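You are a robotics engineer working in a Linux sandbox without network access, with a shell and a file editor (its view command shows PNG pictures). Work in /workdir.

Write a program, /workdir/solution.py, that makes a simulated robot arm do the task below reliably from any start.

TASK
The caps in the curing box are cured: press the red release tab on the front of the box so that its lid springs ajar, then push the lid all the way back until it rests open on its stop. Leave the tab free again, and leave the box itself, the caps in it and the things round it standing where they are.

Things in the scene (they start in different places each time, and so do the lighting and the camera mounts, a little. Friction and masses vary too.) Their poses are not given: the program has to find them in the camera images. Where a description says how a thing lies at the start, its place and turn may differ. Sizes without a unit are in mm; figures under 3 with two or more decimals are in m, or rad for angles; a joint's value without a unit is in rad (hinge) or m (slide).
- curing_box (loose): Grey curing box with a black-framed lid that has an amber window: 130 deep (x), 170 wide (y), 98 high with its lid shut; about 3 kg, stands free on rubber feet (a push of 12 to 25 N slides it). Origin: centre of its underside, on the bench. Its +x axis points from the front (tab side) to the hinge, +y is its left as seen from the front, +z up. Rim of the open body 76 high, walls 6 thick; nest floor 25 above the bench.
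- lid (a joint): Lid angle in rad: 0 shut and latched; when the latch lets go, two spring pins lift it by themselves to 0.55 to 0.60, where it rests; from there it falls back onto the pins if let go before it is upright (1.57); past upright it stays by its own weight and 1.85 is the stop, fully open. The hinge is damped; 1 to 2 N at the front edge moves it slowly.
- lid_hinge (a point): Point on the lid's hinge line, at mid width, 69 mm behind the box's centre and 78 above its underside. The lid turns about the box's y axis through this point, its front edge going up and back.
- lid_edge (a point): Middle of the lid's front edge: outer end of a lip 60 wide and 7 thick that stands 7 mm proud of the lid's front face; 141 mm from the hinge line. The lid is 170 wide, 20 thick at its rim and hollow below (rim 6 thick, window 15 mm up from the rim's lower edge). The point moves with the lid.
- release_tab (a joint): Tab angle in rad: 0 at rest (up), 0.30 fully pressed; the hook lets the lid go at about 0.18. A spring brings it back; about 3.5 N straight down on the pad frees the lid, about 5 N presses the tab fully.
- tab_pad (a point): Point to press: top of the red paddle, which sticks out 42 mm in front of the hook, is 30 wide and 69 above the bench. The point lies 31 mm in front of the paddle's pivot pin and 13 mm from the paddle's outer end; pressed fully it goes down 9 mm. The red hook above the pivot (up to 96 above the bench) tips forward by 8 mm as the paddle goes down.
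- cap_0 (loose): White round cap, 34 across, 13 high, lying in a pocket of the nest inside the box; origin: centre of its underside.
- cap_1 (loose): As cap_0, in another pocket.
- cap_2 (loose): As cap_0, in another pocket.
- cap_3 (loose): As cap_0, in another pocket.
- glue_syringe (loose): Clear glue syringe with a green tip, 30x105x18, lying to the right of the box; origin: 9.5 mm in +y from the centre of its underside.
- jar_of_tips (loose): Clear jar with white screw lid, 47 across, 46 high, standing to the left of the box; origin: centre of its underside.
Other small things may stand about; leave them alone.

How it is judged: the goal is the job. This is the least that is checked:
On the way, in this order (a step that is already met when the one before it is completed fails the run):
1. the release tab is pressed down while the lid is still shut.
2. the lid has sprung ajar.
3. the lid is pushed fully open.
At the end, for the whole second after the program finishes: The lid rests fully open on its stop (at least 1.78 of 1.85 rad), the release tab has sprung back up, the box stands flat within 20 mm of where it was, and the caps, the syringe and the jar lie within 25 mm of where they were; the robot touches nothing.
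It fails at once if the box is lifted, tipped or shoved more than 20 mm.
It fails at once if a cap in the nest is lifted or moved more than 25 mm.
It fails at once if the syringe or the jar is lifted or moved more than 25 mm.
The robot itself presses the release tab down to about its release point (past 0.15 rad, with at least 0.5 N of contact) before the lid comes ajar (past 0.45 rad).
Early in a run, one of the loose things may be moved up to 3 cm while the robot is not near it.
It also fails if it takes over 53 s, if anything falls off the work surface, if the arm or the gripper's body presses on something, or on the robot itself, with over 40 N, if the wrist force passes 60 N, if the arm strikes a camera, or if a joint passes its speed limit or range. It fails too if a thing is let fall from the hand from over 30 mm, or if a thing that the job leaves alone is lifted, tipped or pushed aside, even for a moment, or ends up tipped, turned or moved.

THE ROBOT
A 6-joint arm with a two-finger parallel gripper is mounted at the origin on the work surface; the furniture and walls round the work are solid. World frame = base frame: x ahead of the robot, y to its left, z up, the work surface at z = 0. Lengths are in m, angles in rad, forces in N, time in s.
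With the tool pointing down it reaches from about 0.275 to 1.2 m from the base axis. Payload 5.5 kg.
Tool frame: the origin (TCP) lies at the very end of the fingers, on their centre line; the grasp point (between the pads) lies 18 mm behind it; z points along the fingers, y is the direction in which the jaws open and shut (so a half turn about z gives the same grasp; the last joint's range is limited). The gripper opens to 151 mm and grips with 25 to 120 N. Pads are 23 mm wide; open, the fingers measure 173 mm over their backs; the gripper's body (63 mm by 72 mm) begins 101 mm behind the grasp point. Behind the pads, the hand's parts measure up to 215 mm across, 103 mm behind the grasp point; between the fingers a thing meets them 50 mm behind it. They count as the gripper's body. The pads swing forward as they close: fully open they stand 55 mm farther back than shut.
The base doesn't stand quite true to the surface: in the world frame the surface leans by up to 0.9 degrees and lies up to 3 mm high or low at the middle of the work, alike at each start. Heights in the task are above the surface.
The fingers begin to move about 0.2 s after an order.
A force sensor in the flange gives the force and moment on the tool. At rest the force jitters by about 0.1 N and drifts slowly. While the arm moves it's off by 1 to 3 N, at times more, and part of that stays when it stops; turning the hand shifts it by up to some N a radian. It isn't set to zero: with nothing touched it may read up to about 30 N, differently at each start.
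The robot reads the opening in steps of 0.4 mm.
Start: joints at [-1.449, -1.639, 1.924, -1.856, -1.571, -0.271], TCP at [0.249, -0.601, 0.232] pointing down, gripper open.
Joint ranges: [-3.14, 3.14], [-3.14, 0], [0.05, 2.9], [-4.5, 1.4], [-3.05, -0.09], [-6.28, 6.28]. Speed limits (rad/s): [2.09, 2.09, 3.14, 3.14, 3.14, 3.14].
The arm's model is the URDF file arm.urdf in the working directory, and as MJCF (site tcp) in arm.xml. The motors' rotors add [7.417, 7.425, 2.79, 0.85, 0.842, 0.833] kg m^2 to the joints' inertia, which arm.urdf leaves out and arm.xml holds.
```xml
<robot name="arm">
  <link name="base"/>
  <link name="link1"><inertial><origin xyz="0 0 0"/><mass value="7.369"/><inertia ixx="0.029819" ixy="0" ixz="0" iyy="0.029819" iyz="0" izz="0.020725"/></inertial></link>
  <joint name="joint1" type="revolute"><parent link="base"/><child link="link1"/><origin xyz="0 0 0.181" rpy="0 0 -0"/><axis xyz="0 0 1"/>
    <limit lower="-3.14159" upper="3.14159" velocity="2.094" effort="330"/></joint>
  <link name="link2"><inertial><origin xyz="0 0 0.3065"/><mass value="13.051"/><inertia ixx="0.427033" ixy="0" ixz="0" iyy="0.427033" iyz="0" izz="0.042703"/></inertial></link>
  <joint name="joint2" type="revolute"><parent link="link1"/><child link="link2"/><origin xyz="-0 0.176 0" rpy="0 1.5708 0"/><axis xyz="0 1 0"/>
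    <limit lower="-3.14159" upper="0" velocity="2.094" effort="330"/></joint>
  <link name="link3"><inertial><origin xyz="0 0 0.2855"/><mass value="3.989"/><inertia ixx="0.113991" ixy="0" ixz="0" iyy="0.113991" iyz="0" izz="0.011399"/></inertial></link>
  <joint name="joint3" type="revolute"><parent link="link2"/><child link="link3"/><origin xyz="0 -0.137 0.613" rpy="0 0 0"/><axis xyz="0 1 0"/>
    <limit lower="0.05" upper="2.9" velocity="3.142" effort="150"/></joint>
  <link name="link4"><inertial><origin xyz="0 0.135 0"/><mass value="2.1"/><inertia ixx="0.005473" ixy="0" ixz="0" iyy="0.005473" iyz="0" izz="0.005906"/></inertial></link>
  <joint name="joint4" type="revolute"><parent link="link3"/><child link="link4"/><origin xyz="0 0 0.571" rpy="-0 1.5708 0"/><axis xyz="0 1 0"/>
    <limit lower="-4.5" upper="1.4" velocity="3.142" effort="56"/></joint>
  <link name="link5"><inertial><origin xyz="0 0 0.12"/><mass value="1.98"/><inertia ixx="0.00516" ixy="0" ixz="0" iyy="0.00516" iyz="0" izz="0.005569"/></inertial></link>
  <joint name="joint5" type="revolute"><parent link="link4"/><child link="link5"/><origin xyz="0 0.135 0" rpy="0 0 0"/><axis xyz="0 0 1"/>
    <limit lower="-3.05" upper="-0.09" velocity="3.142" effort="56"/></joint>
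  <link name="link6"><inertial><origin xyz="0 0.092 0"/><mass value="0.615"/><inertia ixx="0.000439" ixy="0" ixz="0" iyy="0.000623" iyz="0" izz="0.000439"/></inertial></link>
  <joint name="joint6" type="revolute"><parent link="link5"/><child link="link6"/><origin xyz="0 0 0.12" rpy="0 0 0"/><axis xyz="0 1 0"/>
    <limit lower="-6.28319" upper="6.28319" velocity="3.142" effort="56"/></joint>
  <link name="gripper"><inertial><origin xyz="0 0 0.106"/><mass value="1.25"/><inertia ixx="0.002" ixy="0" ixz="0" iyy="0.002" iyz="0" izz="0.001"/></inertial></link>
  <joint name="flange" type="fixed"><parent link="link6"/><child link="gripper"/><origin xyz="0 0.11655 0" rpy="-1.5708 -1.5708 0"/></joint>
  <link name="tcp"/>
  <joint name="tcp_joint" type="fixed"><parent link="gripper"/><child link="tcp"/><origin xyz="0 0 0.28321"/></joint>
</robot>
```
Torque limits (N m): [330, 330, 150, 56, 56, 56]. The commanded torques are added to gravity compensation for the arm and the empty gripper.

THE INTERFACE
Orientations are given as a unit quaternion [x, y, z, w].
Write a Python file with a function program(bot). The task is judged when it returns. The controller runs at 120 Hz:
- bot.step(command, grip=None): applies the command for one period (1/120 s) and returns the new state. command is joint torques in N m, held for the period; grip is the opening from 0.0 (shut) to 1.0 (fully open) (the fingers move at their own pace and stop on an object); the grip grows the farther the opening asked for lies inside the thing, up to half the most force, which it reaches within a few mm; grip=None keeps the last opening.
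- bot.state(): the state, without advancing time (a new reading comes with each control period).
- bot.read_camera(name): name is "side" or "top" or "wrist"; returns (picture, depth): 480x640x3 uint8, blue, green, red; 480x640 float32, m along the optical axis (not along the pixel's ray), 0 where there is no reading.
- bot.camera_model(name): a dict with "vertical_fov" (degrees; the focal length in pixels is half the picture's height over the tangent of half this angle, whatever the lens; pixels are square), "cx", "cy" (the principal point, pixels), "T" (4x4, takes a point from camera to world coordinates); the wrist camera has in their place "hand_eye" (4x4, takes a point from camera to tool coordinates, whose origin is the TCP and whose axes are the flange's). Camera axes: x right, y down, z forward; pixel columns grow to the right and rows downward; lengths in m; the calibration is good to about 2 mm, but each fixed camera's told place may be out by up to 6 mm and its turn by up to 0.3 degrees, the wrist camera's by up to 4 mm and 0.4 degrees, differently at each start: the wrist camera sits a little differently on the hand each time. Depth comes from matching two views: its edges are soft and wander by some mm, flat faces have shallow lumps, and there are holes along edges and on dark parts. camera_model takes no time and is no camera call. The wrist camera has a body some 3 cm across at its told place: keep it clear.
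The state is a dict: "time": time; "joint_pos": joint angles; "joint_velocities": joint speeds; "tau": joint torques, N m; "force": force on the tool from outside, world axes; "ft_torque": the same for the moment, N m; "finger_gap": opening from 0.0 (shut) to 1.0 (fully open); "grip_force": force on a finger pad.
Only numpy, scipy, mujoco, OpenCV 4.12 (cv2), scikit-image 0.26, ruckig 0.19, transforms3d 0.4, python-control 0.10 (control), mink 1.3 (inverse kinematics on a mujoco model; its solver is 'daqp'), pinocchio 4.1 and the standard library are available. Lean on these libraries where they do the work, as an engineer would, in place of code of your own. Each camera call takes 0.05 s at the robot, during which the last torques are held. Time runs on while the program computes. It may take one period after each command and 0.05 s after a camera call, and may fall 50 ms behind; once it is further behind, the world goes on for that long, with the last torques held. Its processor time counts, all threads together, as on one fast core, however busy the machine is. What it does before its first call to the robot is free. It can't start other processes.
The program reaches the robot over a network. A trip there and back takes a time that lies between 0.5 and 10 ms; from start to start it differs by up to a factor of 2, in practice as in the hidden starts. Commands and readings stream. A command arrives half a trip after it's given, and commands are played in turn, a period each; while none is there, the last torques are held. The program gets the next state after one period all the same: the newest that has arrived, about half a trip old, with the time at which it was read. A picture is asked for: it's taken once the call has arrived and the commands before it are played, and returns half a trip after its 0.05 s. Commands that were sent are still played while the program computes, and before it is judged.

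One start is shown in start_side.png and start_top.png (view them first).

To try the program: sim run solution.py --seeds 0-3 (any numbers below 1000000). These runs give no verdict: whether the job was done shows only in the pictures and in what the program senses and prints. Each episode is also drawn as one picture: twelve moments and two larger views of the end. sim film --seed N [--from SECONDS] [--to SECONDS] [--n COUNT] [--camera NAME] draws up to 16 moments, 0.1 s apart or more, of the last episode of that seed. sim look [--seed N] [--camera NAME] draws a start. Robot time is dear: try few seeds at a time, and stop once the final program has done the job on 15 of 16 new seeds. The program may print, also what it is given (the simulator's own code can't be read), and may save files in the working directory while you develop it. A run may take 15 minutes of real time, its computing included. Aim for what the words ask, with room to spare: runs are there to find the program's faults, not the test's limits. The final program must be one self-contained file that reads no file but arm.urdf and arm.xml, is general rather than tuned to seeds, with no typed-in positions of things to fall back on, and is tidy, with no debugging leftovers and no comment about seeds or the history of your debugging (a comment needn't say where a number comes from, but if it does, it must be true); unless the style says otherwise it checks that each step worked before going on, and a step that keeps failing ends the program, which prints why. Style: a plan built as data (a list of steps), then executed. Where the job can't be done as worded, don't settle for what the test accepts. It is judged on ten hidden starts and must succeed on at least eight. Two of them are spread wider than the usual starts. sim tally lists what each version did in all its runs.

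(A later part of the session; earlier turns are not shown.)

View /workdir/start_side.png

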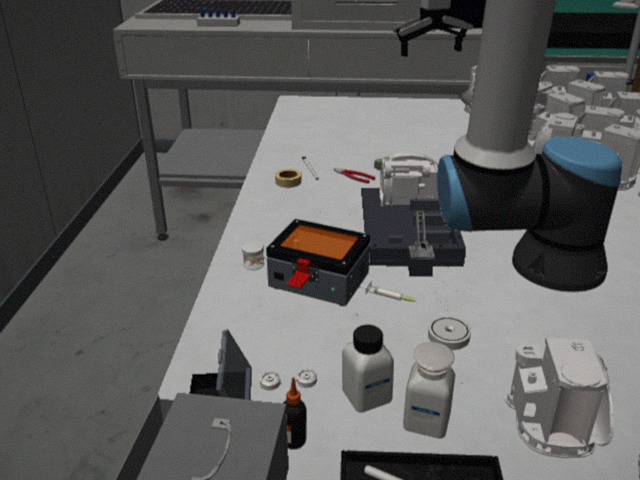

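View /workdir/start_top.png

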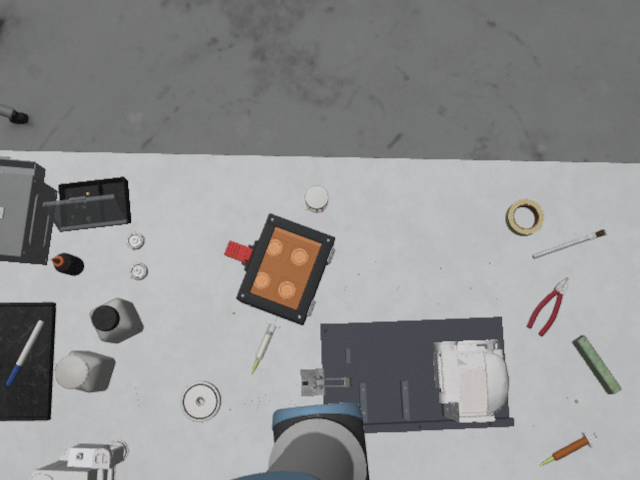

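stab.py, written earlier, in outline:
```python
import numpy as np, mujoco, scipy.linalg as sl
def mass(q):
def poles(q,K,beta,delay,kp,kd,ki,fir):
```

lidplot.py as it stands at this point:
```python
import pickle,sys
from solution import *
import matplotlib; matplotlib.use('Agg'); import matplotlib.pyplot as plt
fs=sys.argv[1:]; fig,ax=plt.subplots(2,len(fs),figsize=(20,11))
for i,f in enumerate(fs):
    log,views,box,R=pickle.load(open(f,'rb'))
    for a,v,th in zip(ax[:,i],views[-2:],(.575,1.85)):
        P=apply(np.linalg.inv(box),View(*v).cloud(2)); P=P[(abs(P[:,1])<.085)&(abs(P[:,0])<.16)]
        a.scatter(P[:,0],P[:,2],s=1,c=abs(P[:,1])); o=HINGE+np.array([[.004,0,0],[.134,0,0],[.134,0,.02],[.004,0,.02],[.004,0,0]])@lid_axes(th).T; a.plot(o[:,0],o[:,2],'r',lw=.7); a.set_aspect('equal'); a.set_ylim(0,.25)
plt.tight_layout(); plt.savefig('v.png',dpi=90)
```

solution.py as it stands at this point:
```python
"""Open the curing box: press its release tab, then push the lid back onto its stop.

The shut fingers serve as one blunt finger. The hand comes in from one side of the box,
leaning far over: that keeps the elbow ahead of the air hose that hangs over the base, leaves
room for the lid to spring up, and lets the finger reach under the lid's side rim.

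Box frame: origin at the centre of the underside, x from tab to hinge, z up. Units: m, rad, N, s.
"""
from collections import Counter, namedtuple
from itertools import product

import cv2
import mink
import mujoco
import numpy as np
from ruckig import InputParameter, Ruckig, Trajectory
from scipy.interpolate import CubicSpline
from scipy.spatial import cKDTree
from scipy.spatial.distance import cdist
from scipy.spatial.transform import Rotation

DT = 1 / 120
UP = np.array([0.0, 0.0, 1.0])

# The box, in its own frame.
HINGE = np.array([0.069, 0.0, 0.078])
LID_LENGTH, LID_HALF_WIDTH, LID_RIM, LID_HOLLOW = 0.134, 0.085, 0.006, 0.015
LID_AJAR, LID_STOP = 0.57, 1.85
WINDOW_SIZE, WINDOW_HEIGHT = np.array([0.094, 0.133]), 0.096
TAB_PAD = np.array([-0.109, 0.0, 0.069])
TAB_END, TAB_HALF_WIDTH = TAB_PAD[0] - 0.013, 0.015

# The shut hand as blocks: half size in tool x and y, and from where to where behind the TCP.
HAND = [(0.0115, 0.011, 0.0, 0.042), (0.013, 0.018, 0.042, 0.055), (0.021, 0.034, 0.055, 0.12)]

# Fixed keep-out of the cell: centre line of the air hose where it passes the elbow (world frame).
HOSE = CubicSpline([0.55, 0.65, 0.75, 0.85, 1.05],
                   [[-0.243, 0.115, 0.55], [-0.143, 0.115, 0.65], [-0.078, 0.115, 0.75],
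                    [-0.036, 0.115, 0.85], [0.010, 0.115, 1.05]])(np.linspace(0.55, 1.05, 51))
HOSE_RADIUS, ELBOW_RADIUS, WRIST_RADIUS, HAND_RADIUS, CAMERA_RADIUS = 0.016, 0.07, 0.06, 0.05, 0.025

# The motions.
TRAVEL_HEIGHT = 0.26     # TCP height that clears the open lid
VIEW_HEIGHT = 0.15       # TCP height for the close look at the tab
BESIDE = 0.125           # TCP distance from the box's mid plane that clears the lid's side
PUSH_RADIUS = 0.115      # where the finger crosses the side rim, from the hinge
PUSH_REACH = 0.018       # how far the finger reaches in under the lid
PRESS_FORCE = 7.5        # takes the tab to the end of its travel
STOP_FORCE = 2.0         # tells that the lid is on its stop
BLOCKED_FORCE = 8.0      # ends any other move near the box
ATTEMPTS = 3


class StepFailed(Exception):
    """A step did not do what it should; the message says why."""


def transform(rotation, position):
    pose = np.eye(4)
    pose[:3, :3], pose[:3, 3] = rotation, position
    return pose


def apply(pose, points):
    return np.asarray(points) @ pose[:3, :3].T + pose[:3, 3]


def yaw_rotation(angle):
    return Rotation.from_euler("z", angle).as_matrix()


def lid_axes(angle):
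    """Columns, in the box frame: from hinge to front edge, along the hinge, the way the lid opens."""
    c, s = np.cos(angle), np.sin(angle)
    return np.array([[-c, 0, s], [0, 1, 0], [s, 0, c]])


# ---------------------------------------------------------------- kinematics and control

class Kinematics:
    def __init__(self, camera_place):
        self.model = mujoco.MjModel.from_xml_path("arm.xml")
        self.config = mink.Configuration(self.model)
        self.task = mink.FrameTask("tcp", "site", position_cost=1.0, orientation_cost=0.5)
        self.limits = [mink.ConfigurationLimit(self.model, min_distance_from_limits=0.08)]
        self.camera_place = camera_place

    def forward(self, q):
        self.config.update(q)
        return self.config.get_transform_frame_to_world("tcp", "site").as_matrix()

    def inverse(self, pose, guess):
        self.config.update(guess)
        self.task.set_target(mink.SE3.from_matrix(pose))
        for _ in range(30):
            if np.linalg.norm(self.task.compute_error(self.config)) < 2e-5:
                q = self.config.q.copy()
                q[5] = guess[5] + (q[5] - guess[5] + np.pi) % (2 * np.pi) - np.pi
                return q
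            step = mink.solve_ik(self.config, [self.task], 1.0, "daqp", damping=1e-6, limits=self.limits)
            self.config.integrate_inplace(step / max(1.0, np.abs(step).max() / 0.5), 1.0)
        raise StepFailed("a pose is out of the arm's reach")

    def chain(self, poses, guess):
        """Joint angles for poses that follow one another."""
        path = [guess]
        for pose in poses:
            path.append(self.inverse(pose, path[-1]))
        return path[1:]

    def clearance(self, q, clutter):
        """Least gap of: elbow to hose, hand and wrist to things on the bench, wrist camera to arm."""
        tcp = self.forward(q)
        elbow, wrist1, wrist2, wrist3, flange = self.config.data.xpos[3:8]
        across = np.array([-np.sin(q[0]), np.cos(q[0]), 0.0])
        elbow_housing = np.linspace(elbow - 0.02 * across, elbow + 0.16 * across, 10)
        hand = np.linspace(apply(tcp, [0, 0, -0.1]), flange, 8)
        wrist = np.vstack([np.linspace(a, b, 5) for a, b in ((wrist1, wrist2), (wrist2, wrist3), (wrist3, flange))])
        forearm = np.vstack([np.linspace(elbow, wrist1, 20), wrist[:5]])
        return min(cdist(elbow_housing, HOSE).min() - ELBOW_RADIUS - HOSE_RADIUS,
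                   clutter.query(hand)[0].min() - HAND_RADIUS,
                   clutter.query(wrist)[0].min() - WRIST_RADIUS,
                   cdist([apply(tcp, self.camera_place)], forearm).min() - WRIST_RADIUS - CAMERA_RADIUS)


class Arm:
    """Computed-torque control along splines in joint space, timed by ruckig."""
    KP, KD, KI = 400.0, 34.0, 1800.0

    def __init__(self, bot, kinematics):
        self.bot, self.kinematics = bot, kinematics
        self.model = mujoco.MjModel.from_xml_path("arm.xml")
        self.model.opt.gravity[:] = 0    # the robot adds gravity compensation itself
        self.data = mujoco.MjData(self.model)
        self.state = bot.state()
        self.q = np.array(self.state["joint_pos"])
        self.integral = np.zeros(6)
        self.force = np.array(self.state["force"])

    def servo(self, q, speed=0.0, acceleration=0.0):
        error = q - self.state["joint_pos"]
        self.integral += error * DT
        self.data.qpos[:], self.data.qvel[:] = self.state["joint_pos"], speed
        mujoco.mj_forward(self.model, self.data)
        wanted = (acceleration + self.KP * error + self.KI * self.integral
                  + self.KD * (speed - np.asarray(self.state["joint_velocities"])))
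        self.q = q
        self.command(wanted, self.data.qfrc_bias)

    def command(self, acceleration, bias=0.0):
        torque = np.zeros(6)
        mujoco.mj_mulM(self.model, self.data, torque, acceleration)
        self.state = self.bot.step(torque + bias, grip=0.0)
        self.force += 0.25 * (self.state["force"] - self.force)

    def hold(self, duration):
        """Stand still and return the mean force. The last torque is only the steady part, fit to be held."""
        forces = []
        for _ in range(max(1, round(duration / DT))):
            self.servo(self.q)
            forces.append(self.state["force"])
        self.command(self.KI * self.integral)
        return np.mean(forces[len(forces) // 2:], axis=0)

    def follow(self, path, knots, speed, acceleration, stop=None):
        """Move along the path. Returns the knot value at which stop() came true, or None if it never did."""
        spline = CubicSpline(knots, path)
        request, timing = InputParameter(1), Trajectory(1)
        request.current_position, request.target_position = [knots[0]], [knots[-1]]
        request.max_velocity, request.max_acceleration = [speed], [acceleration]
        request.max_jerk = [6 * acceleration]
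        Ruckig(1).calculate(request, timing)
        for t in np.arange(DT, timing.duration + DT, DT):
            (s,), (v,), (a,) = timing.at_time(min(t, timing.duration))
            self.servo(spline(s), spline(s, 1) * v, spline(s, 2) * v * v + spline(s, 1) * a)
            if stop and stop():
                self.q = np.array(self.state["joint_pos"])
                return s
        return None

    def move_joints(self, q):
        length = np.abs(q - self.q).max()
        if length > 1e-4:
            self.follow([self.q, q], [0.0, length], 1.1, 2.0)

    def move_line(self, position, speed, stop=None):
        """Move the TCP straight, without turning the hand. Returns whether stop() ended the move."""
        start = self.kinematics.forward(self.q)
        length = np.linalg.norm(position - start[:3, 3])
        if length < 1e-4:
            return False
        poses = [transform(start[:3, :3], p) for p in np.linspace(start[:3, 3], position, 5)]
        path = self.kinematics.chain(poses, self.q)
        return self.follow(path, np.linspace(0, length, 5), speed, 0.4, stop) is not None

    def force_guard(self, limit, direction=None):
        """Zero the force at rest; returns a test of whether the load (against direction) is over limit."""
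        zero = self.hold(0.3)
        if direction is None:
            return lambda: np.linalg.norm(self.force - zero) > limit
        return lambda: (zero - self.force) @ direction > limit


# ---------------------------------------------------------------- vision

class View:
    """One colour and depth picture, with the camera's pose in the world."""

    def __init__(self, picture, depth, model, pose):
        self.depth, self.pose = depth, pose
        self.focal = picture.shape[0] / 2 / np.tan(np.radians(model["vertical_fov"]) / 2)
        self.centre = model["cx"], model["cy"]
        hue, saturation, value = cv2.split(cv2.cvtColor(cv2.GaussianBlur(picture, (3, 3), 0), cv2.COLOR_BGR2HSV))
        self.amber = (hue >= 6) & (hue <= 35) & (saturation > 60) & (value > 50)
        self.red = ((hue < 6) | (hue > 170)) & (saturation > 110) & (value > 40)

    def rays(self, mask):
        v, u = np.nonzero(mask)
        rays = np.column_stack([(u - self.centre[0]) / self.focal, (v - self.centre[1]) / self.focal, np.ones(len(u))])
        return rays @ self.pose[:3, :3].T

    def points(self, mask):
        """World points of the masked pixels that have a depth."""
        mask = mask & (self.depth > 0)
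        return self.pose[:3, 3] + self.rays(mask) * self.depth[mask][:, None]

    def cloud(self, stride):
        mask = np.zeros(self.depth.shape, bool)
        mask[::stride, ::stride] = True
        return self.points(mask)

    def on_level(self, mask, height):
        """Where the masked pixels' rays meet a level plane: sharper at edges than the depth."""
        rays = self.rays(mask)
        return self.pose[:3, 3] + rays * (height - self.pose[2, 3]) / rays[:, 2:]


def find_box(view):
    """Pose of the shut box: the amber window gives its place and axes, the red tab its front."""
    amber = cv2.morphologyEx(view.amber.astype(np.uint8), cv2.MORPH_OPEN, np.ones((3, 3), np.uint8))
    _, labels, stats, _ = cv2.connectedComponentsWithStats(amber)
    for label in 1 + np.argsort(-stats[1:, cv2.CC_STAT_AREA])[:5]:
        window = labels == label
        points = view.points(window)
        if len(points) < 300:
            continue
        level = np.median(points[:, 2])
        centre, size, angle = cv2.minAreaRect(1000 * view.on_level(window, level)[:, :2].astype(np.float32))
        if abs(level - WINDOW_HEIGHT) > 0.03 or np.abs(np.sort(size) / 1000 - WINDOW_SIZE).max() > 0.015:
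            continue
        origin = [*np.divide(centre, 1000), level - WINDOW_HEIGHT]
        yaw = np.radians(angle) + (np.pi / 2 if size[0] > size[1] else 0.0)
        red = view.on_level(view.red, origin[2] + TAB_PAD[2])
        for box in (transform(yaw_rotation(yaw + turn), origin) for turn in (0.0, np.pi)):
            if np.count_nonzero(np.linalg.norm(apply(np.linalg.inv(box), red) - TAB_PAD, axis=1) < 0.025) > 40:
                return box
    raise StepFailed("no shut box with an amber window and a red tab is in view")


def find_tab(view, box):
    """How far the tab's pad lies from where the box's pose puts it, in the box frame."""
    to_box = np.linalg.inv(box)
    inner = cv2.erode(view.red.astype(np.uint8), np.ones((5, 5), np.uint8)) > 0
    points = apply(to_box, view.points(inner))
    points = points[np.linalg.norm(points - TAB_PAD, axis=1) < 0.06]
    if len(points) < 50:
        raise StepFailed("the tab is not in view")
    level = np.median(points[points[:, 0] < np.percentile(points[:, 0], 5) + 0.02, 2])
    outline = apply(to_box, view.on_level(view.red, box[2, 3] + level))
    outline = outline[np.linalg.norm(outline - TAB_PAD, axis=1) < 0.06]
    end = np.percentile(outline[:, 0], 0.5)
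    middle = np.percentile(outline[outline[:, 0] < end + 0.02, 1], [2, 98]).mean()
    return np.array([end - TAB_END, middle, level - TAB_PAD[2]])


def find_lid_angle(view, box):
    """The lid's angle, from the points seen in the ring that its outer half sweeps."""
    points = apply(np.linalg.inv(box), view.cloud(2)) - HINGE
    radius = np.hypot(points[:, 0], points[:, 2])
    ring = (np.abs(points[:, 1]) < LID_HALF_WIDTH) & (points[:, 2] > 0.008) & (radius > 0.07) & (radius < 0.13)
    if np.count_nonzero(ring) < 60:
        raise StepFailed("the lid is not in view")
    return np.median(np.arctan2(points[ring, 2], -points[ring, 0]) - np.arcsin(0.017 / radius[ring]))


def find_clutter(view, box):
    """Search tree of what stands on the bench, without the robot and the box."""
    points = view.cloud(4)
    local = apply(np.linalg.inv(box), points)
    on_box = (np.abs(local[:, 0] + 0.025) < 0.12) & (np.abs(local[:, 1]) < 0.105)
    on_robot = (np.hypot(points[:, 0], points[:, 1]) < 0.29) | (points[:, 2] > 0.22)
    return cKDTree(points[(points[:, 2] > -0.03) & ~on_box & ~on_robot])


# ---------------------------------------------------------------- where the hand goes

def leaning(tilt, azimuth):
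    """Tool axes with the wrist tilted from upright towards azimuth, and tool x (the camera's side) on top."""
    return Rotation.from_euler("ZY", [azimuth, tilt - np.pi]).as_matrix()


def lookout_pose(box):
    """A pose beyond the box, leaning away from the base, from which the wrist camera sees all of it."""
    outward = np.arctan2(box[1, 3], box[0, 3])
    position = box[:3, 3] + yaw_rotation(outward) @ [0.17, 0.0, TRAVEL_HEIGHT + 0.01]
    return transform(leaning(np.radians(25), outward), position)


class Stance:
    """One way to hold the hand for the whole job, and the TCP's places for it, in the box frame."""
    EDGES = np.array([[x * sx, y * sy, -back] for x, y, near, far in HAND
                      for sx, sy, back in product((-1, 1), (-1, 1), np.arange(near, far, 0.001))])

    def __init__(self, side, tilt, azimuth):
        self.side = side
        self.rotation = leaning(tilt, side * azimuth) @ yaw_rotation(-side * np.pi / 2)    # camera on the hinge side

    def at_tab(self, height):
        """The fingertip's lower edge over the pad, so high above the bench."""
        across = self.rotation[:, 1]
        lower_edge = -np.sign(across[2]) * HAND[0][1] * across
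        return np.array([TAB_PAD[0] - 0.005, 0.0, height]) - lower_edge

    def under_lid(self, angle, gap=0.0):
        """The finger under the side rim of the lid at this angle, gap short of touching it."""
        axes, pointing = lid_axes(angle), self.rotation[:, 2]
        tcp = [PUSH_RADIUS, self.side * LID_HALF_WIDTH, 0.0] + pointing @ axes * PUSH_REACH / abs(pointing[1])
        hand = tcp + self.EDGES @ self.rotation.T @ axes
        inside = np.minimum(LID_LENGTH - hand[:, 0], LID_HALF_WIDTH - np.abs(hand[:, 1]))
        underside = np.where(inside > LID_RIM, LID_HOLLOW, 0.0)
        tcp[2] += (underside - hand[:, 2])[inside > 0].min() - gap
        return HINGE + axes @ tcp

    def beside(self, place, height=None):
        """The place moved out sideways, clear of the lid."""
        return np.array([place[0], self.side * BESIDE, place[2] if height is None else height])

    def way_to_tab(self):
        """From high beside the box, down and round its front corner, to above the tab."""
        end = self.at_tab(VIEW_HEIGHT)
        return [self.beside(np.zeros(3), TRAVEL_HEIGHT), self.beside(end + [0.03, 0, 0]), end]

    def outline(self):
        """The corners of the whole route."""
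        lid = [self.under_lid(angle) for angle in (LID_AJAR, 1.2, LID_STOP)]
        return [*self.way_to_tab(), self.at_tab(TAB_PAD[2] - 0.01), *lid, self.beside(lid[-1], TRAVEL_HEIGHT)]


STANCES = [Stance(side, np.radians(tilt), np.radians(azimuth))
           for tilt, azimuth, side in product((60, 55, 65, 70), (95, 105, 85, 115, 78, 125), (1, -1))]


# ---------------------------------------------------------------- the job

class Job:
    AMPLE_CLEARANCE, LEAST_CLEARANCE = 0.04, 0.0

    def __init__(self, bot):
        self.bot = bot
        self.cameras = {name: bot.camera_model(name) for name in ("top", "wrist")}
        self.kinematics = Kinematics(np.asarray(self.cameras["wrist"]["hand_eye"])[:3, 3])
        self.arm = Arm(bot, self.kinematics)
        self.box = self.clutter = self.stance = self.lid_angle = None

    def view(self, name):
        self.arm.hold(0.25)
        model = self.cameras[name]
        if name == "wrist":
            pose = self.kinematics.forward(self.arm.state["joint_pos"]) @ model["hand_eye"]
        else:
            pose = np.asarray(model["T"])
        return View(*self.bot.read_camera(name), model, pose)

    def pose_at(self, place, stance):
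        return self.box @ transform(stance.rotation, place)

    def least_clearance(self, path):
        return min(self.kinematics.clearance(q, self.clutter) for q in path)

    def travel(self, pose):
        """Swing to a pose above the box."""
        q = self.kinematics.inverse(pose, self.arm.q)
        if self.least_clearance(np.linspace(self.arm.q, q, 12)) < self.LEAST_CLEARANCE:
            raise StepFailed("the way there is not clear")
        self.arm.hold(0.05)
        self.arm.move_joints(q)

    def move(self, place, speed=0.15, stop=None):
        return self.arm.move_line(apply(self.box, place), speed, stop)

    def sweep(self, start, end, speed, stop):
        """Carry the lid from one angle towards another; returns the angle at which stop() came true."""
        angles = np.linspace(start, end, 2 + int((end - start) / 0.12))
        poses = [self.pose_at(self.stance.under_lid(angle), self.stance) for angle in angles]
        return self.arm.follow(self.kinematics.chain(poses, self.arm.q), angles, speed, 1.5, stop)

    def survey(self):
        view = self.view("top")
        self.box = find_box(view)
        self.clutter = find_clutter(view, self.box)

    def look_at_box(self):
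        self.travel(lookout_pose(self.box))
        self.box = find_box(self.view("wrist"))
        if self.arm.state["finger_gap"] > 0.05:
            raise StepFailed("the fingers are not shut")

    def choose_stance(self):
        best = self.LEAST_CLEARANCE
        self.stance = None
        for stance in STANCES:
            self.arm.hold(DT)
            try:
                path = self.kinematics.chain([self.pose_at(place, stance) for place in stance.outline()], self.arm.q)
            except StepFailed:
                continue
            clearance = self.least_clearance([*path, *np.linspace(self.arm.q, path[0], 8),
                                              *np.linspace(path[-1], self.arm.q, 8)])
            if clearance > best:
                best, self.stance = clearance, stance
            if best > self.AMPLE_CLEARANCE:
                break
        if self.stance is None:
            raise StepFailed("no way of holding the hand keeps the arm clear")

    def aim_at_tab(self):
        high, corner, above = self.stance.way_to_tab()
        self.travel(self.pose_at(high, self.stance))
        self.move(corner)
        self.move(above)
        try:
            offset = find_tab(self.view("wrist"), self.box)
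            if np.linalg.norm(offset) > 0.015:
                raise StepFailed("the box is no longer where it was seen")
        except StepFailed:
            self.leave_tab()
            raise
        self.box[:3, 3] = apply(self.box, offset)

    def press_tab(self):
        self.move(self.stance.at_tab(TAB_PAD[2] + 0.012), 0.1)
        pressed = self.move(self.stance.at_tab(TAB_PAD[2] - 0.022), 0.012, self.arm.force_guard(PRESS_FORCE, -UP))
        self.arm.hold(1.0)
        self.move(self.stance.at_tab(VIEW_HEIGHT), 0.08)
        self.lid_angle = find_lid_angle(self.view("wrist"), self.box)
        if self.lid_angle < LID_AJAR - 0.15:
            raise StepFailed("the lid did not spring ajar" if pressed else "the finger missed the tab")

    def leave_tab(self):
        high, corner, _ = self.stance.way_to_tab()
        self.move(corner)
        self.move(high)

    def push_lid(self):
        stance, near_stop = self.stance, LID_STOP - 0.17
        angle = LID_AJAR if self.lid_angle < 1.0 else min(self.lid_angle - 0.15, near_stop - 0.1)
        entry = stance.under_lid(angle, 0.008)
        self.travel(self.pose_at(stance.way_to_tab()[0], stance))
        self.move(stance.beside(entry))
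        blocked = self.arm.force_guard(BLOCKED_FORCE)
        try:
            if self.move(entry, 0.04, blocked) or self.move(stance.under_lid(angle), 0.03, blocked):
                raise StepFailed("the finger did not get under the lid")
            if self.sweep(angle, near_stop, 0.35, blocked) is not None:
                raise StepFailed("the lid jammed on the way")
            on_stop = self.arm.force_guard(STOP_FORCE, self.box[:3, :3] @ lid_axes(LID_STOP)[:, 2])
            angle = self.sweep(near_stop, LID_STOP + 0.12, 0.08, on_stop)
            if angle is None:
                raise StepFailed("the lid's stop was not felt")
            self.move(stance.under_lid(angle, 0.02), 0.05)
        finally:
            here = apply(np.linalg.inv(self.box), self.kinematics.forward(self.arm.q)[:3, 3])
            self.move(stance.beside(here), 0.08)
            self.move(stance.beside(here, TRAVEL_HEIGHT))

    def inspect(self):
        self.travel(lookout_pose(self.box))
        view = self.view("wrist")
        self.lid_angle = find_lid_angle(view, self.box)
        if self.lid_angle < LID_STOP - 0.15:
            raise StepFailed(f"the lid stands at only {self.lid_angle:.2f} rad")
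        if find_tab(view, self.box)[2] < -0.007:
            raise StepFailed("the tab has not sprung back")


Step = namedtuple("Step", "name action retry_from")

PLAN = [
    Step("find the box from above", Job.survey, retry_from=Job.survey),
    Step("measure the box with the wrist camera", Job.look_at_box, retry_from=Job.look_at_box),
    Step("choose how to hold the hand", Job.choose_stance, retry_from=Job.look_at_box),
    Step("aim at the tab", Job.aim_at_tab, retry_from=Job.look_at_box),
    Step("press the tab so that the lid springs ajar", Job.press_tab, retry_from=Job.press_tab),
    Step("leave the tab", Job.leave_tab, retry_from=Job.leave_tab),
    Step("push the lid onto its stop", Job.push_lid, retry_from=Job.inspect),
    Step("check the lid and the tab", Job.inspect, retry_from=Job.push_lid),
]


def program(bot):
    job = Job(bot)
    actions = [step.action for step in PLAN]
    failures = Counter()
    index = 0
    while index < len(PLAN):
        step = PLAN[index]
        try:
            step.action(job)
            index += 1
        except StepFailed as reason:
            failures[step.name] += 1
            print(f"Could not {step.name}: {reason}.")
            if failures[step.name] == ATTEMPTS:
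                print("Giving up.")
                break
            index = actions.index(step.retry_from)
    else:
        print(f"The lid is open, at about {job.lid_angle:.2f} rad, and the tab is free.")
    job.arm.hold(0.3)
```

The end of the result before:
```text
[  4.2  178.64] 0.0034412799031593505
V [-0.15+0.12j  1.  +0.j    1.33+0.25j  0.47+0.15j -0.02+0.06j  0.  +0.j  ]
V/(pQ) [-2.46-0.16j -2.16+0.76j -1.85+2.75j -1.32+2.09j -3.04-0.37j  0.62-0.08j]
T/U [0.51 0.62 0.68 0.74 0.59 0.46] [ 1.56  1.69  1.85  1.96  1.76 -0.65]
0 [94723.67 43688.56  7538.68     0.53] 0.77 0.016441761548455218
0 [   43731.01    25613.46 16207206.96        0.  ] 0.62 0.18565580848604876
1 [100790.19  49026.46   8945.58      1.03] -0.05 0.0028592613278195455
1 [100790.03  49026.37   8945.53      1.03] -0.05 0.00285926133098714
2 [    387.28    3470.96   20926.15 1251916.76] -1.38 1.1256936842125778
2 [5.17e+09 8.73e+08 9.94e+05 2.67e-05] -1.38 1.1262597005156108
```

```bash
cd /workdir; cat > stab3.py <<'E'
from stab import *
def poles(q,K,beta,delay,kp,kd,ki,fir,mix=0):
    M=mass(q); L=M-B+np.eye(6)*1e-3; K=np.diag(K); D=K*beta; Z=np.zeros((6,6)); I=np.eye(6); Bi=np.linalg.inv(B); Li=np.linalg.inv(L)
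    A=np.block([[Z,Z,I,Z,Z],[Z,Z,Z,I,Z],[-Bi@K,Bi@K,-Bi@D,Bi@D,Bi],[Li@K,-Li@K,Li@D,-Li@D,Z],[Z]*5]); E=sl.expm(A*DT); Ad,Bd=E[:24,:24],E[:24,24:]
    h=np.r_[np.zeros(delay),fir]; n=len(h); N=24+6+6*n+12; F=np.zeros((N,N)); X=np.eye(N)
    def G(k): k=np.sqrt(np.ones(6)*k); return k[:,None]*M*k
    pos,vel,pp,pv=X[6:12],X[12:18],X[-12:-6],X[-6:]
    if mix: vel=np.linalg.solve(M,B@(vel+pv)/2+L@(pos-pp)/DT)
    u=-G(kp)@pos-G(kd)@vel-G(ki)@X[24:30]
    F[-12:-6]=X[6:12]; F[-6:]=X[12:18]
    F[:24,:24]=Ad; F[24:30,24:30]=I; F[24:30,6:12]=DT*I; F[30:36]=u
    for k in range(1,n): F[30+6*k:36+6*k,24+6*k:30+6*k]=I
    F[:24]+=h[0]*Bd@u
    for k in range(1,n): F[:24,24+6*k:30+6*k]+=h[k]*Bd
    z=np.linalg.eigvals(F); z=z[abs(z)>.3]; return np.log(z.astype(complex))/DT
v=lambda a,b: np.array([a]*3+[b]*3,float)
K0=np.array([1e5,1e5,4.9e4,9e3,9e3,9e3])
p=poles(q,K0,.001,1,400,34,1800,[1]); print(p[np.argmax(p.real)])
for name,c in {'old':(400,34,1800,[1]),'B':(v(120,250),v(17,25),v(300,800),[.25]*4),'D':(v(120,250),v(17,25),v(300,800),[1]),'F':(v(100,200),v(15,22),v(200,600),[.2]*5),'mix400':(400,34,1800,[1],1),'mix250':(250,26,900,[1],1),'mix200':(200,23,600,[1],1),'mix200f':(200,23,600,[.5,.5],1)}.items():
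  r=[]
  for dl in (0,1,2):
    hi=-99; lo=9
    for qq in Qs:
      for k,beta in ((1,.001),(.7,.0007),(1.3,.0007)):
        p=poles(qq,k*K0,beta,dl,*c)
        hi=max(hi,p[abs(p.imag)>60].real.max()); l=p[abs(p.imag)<=60]; lo=min(lo,(-l.real/abs(l)).min())
    r.append('flex %.1f zeta %.2f'%(hi,lo))
  print(name,r)
E
python3 stab3.py
```

```text
(7.803767954657962+176.35078670110417j)
old ['flex -19.7 zeta 0.83', 'flex 16.8 zeta 0.58', 'flex 19.8 zeta 0.32']
B ['flex -0.9 zeta 0.92', 'flex 2.3 zeta 0.53', 'flex 0.6 zeta 0.27']
D ['flex -14.9 zeta 0.80', 'flex 2.7 zeta 0.86', 'flex 9.3 zeta 0.78']
F ['flex -2.1 zeta 0.83', 'flex -1.7 zeta 0.50', 'flex -4.2 zeta 0.27']
mix400 ['flex -5.0 zeta 0.83', 'flex -8.1 zeta 0.58', 'flex -6.6 zeta 0.22']
mix250 ['flex -5.1 zeta 0.85', 'flex -7.0 zeta 0.86', 'flex -6.4 zeta 0.47']
mix200 ['flex -5.1 zeta 0.92', 'flex -6.6 zeta 0.92', 'flex -6.2 zeta 0.60']
mix200f ['flex -5.9 zeta 0.92', 'flex -6.4 zeta 0.79', 'flex -5.7 zeta 0.44']
```

```bash
cd /workdir; python3 - <<'E'
s=open('solution.py').read()
a=s.index("class Arm:"); b=s.index("    def follow(")
s=s[:a]+'''class Arm:
    """Computed-torque control along splines in joint space, timed by ruckig."""
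    KP, KD, KI = 250.0, 26.0, 900.0

    def __init__(self, bot, kinematics):
        self.bot, self.kinematics = bot, kinematics
        self.model = mujoco.MjModel.from_xml_path("arm.xml")
        self.model.opt.gravity[:] = 0    # the robot adds gravity compensation itself
        self.data = mujoco.MjData(self.model)
        self.state = bot.state()
        self.q = np.array(self.state["joint_pos"])
        self.force = np.array(self.state["force"])
        self.integral, self.link_speed, self.rotor_speed = np.zeros((3, 6))

    def inertia_times(self, vector):
        result = np.zeros(6)
        mujoco.mj_mulM(self.model, self.data, result, vector)
        return result

    def servo(self, q, speed=0.0, acceleration=0.0):
        self.q = q
        error = q - self.state["joint_pos"]
        self.integral += error * DT
        self.data.qpos[:], self.data.qvel[:] = self.state["joint_pos"], speed
        mujoco.mj_forward(self.model, self.data)
        wanted = acceleration + self.KP * error + self.KI * self.integral + self.KD * speed
        # The joints are elastic. Damping the momentum of links and rotors together leaves their
        # vibration against each other unfed, whatever the network's delay.
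        momentum = self.inertia_times(self.link_speed) + self.model.dof_armature * (self.rotor_speed - self.link_speed)
        self.command(self.inertia_times(wanted) - self.KD * momentum + self.data.qfrc_bias)

    def command(self, torque):
        old = self.state
        new = self.state = self.bot.step(torque, grip=0.0)
        if new["time"] > old["time"]:
            self.link_speed = (new["joint_pos"] - old["joint_pos"]) / (new["time"] - old["time"])
            self.rotor_speed = (new["joint_velocities"] + old["joint_velocities"]) / 2
        self.force += 0.25 * (new["force"] - self.force)

    def hold(self, duration):
        """Stand still and return the mean force. Ends on the steady torque alone, which is fit to be held."""
        forces = []
        for _ in range(max(1, round(duration / DT))):
            self.servo(self.q)
            forces.append(self.state["force"])
        self.command(self.inertia_times(self.KI * self.integral))
        return np.mean(forces[len(forces) // 2:], axis=0)

'''+s[b:]
open('solution.py','w').write(s)
E
cat solution.py instr.py > dev.py; sim run dev.py --seeds 1-2; ls data; python3 lidplot.py data/r*.pkl
```

View /workdir/v.png

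```text
seed 1: ran (36.22 s, 0.08 s of it while the program computed)
  peaks (forces smoothed over 0.04 s; joint_speed as a share of its limit): {'wrist_N': 8.0, 'joint_speed': 0.35}
  printed:
      box [ 0.5818  0.1008 -0.004 ] 137.0
      box [ 0.5884  0.0922 -0.0013] 137.1
       find_tab [ 0.0045 -0.0016  0.0013]
       stopped at 13.1 [ 0.0002  0.0002 -0.0129]
       find_lid_angle 0.5762
       sweep 23.1 None
       sweep 27.0 1.8504575276673436
       find_lid_angle 1.7686
       find_tab [-0.0021  0.0009 -0.0015]
    The lid is open, at about 1.77 rad, and the tab is free.
       stance 60.0 -95.0 clear 0.071
       data/r9.pkl
seed 2: ran (37.08 s, 0.17 s of it while the program computed)
  peaks (forces smoothed over 0.04 s; joint_speed as a share of its limit): {'wrist_N': 8.3, 'joint_speed': 0.35}
  printed:
      box [0.5314 0.124  0.0051] 32.5
      box [ 0.5283  0.1264 -0.0035] 32.2
       find_tab [-0.0036 -0.006  -0.0001]
       stopped at 13.3 [ 0.0003  0.0001 -0.009 ]
       find_lid_angle 0.5775
       sweep 23.3 None
       sweep 27.2 1.8604575276673436
       find_lid_angle 1.7694
       find_tab [0.0066 0.0057 0.0004]
    The lid is open, at about 1.77 rad, and the tab is free.
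       stance 60.0 -95.0 clear 0.052
       data/r10.pkl
seed 1 drawn, picture: /workdir/pics/film_14_1.png
seed 2 drawn, picture: /workdir/pics/film_14_2.png
2 run
hose.pkl
hose2.pkl
last.pkl
p0.pkl
p1.pkl
p2.pkl
p3.pkl
r10.pkl
r6.pkl
r7.pkl
r9.pkl
```

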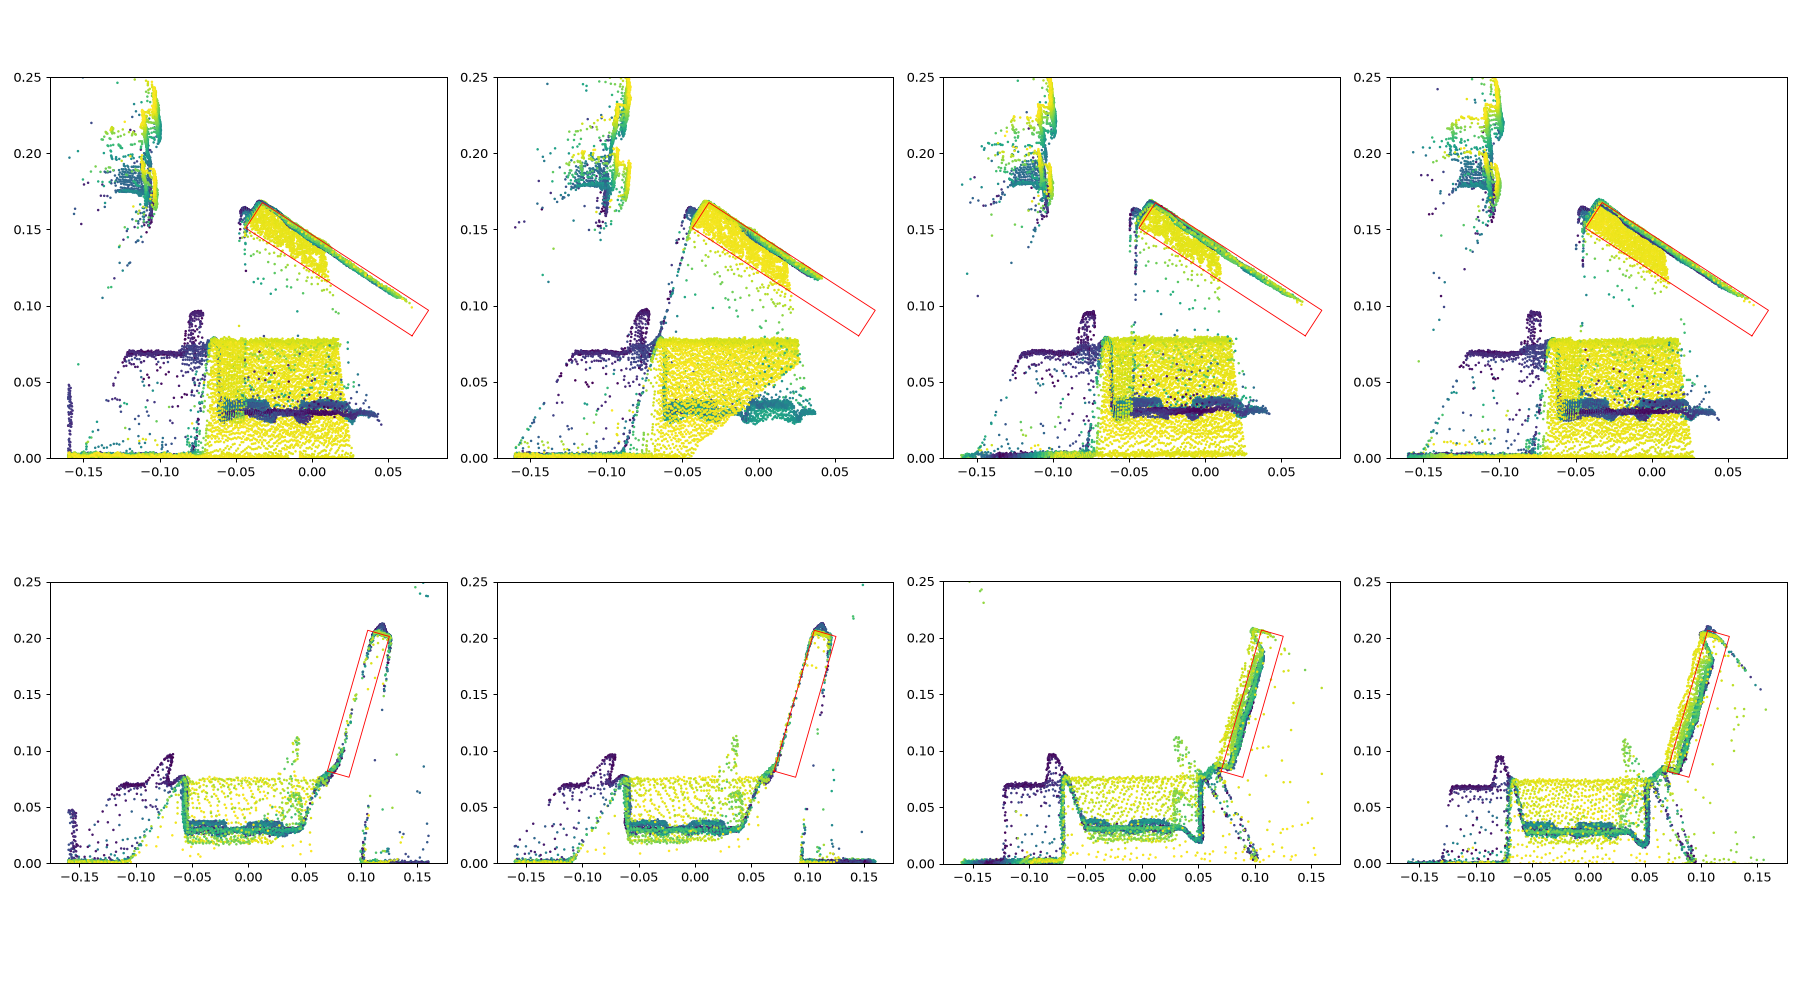

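```bash
cd /workdir; python3 - <<'E'
s=open('solution.py').read()
def rep(a,b):
    global s
    assert s.count(a)==1,a
    s=s.replace(a,b)
rep("(radius > 0.07) & (radius < 0.13)","(radius > 0.10) & (radius < 0.14)")
rep("np.arcsin(0.017 / radius[ring])","np.arcsin(LID_THICKNESS / 2 / radius[ring])")
rep("LID_LENGTH, LID_HALF_WIDTH, LID_RIM, LID_HOLLOW = 0.134, 0.085, 0.006, 0.015","LID_LENGTH, LID_HALF_WIDTH, LID_THICKNESS = 0.134, 0.085, 0.02\nLID_RIM, LID_HOLLOW = 0.006, 0.015")
rep("the ring that its outer half sweeps","the ring that its front part sweeps")
rep("TAB_END, TAB_HALF_WIDTH = TAB_PAD[0] - 0.013, 0.015","TAB_END = TAB_PAD[0] - 0.013")
rep("speed, 0.4, stop)","speed, 0.7, stop)")
rep("[0.0, length], 1.1, 2.0)","[0.0, length], 1.3, 2.5)")
rep("def move(self, place, speed=0.15,","def move(self, place, speed=0.2,")
rep("ATTEMPTS = 3\n","ATTEMPTS = 3\nLAST_RETRY = 36.0        # a retry begun later would not end in time\n")
rep("np.linalg.norm(offset) > 0.015","np.linalg.norm(offset) > 0.02")
rep("""            self.leave_tab()
            raise""","""            self.move(corner)
            self.move(high)
            raise""")
rep("""        high, corner, _ = self.stance.way_to_tab()
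        self.move(corner)
        self.move(high)
""","""        _, corner, _ = self.stance.way_to_tab()
        self.move(corner)
""")
rep("        self.travel(self.pose_at(stance.way_to_tab()[0], stance))\n","")
a=s.index("    def inspect(self):"); b=s.index("Step = namedtuple")
s=s[:a]+'''    def check_lid(self):
        self.travel(lookout_pose(self.box))
        self.lid_angle = find_lid_angle(self.view("wrist"), self.box)
        if self.lid_angle < LID_STOP - 0.15:
            high, _, _ = self.stance.way_to_tab()
            self.travel(self.pose_at(high, self.stance))
            raise StepFailed(f"it stands at only {self.lid_angle:.2f} rad")

    def check_tab(self):
        offset = find_tab(self.view("wrist"), self.box)
        if offset[2] < -0.007:
            raise StepFailed("the tab has not sprung back")
        if np.linalg.norm(offset[:2]) > 0.02:
            raise StepFailed("the box has shifted")


'''+s[b:]
rep("retry_from=Job.inspect),","retry_from=Job.check_lid),")
rep('''    Step("check the lid and the tab", Job.inspect, retry_from=Job.push_lid),
''','''    Step("confirm that the lid is open", Job.check_lid, retry_from=Job.push_lid),
    Step("confirm that the tab is free and the box in place", Job.check_tab, retry_from=Job.check_tab),
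''')
rep('''            if failures[step.name] == ATTEMPTS:
                print("Giving up.")''','''            if failures[step.name] == ATTEMPTS or job.arm.state["time"] > LAST_RETRY:
                print("Giving up: no attempts or no time left.")''')
rep('''print(f"The lid is open, at about {job.lid_angle:.2f} rad, and the tab is free.")''','''print("The lid rests open and the tab is free.")''')
open('solution.py','w').write(s)
E
cat > t7.py <<'E'
import pickle,glob
from solution import *
for f in sorted(glob.glob('data/r*.pkl')):
    log,views,box,R=pickle.load(open(f,'rb')); print(f,[round(find_lid_angle(View(*v),box),3) for v in views[3:5]], end=' shut: ')
    try: print(find_lid_angle(View(*views[2]),box))
    except StepFailed as e: print(e)
E
python3 t7.py
cat > sweep2.py <<'E'
exec(open('sweep.py').read().split('for st in')[0])
rng=np.random.default_rng(0); res=[]
for i in range(500):
    x,y,yaw=rng.uniform(.47,.68),rng.uniform(-.1,.18),rng.uniform(-180,180)
    if y<.08 and x<.52: continue
    job.box=transform(yaw_rotation(np.radians(yaw)),[x,y,0])
    ql=K.inverse(lookout_pose(job.box),q0); c0=job.least_clearance(np.linspace(q0,ql,30)); job.arm.q=ql
    try: job.choose_stance()
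    except StepFailed: print('NONE',round(x,3),round(y,3),round(yaw)); continue
    st=job.stance; O=st.outline(); dense=np.vstack([np.linspace(a,b,4) for a,b in zip(O,O[1:])])
    path=np.array(K.chain([job.pose_at(p,st) for p in dense],ql))
    T=[*np.linspace(ql,path[0],20),*np.linspace(path[-1],ql,20)]
    ds=np.linalg.norm(np.diff(dense,axis=0),axis=1); ok=ds>1e-4
    res.append([x,y,yaw,job.least_clearance([*path,*T]),c0,min(K.forward(q)[2,3] for q in T),path[:,2].min(),(abs(np.diff(path,axis=0))[ok]/ds[ok,None]*.2/[2.09,2.09,3.14,3.14,3.14,3.14]).max(),abs(path[:,5]).max(),path[:,3].max(),path[:,3].min(),STANCES.index(st)])
r=np.array(res); print(len(r)); print(r.min(0)); print(r.max(0)); print(r[np.argsort(r[:,3])[:8]]); print(r[np.argsort(-r[:,7])[:5]]); print(np.bincount(r[:,-1].astype(int)))
E
python3 sweep2.py
```

```text
data/r10.pkl [np.float64(0.644), np.float64(1.88)] shut: 0.08142898527016662
data/r6.pkl [np.float64(0.643), np.float64(1.83)] shut: 0.08190473157613125
data/r7.pkl [np.float64(0.635), np.float64(1.81)] shut: 0.08422705826185381
data/r9.pkl [np.float64(0.639), np.float64(1.816)] shut: 0.08256132125016057
434
[   0.47    -0.099 -179.014    0.023    0.012    0.233    0.422    0.122
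    1.159   -1.24    -1.749    0.   ]
[  0.68    0.179 179.82    0.094   0.012   0.257   1.837   0.355   5.567
  -0.42   -0.937  45.   ]
[[   0.48     0.17     8.164    0.023    0.012    0.233    1.723    0.167
     1.424   -0.882   -1.345   45.   ]
 [   0.507    0.142   14.926    0.036    0.012    0.243    1.599    0.138
     1.375   -0.957   -1.39     9.   ]
 [   0.558    0.177  -30.442    0.039    0.012    0.252    1.148    0.158
     5.154   -0.866   -1.295    0.   ]
 [   0.542    0.131  -16.452    0.04     0.012    0.248    1.41     0.138
     5.322   -1.053   -1.492    0.   ]
 [   0.643    0.064   -8.428    0.042    0.012    0.241    1.444    0.148
     5.567   -1.24    -1.749    0.   ]
 [   0.512    0.164  -48.56     0.042    0.012    0.254    1.237    0.157
     5.102   -0.856   -1.247    2.   ]
 [   0.541   -0.058  -17.878    0.042    0.012    0.248    1.467    0.137
     5.294   -1.058   -1.556    8.   ]
 [   0.505    0.126 -171.86     0.043    0.012    0.244    1.837    0.159
     4.467   -0.994   -1.477    0.   ]]
[[  0.678   0.157 -75.657   0.064   0.012   0.257   0.422   0.355   4.871
   -0.421  -0.942   0.   ]
 [  0.677   0.134 100.169   0.075   0.012   0.257   0.453   0.337   1.676
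   -0.42   -0.957   1.   ]
 [  0.671   0.159  89.369   0.066   0.012   0.255   0.46    0.33    1.602
   -0.427  -0.984   1.   ]
 [  0.68   -0.078  74.608   0.063   0.012   0.255   0.485   0.32    1.632
   -0.436  -0.978   1.   ]
 [  0.675   0.041  91.241   0.067   0.012   0.256   0.541   0.297   1.671
   -0.462  -0.977   1.   ]]
[210 193   6   1   6   4   0   0   5   5   0   0   0   0   0   0   0   0
   0   0   0   0   0   0   0   0   0   0   0   0   0   0   2   1   0   0
   0   0   0   0   0   0   0   0   0   1]
```

```bash
cd /workdir; python3 - <<'E'
s=open('solution.py').read()
def rep(a,b):
    global s
    assert s.count(a)==1,a
    s=s.replace(a,b)
rep("""% (2 * np.pi) - np.pi
                return q
""","""% (2 * np.pi) - np.pi    # the shorter way round
                if abs(q[5]) > self.model.jnt_range[5, 1] - 0.1:
                    break
                return q
""")
rep("self.box = self.clutter = self.stance = self.lid_angle = None","self.box = self.clutter = self.stance = self.lid_angle = None")
rep("""            self.move(stance.under_lid(angle, 0.02), 0.05)
""","""            print(f"Felt the lid's stop at {angle:.2f} rad.")
            self.move(stance.under_lid(angle, 0.02), 0.05)
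""")
rep('''print("The lid rests open and the tab is free.")''','''print(f"Done: the camera sees the lid at {job.lid_angle:.2f} rad and the tab free.")''')
open('solution.py','w').write(s)
E
sim film --seed 2 --from 26.2 --to 29.8 --n 12 --camera wrist; sim film --seed 1 --from 12 --to 15 --n 12 --camera wrist
cat solution.py > probe.py; cat >> probe.py <<'E'
def program(bot):
    j=Job(bot); j.arm.move_joints(np.array([-1.6,-1.25,1.45,-.2,-2.0,1.57])); j.arm.hold(.3)
    im,d=bot.read_camera('wrist'); v=View(im,d,j.cameras['wrist'],j.kinematics.forward(j.arm.state['joint_pos'])@j.cameras['wrist']['hand_eye'])
    P=v.points((im.max(-1)<45)&(d>.3)); P=P[(P[:,1]>-.05)&(P[:,1]<.3)&(P[:,0]>-.4)&(P[:,0]<.1)]
    for z in (.6,.65,.7,.75,.8): 
        Q=P[abs(P[:,2]-z)<.01]; print(z,len(Q),np.median(Q,axis=0).round(3) if len(Q) else '')
E
sim run probe.py --seeds 7
```

```text
picture: /workdir/pics/part_1_2.png
picture: /workdir/pics/part_2_1.png
seed 7: ran (3.78 s)
  peaks (forces smoothed over 0.04 s; joint_speed as a share of its limit): {'wrist_N': 0.74, 'joint_speed': 0.41}
  printed:
    0.6 172 [-0.188  0.108  0.6  ]
    0.65 197 [-0.147  0.107  0.649]
    0.7 152 [-0.106  0.108  0.697]
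    0.75 124 [-0.081  0.107  0.75 ]
    0.8 140 [-0.055  0.107  0.801]
seed 7 drawn, picture: /workdir/pics/film_15_7.png
1 run
```

View /workdir/pics/part_1_2.png

View /workdir/pics/part_2_1.png

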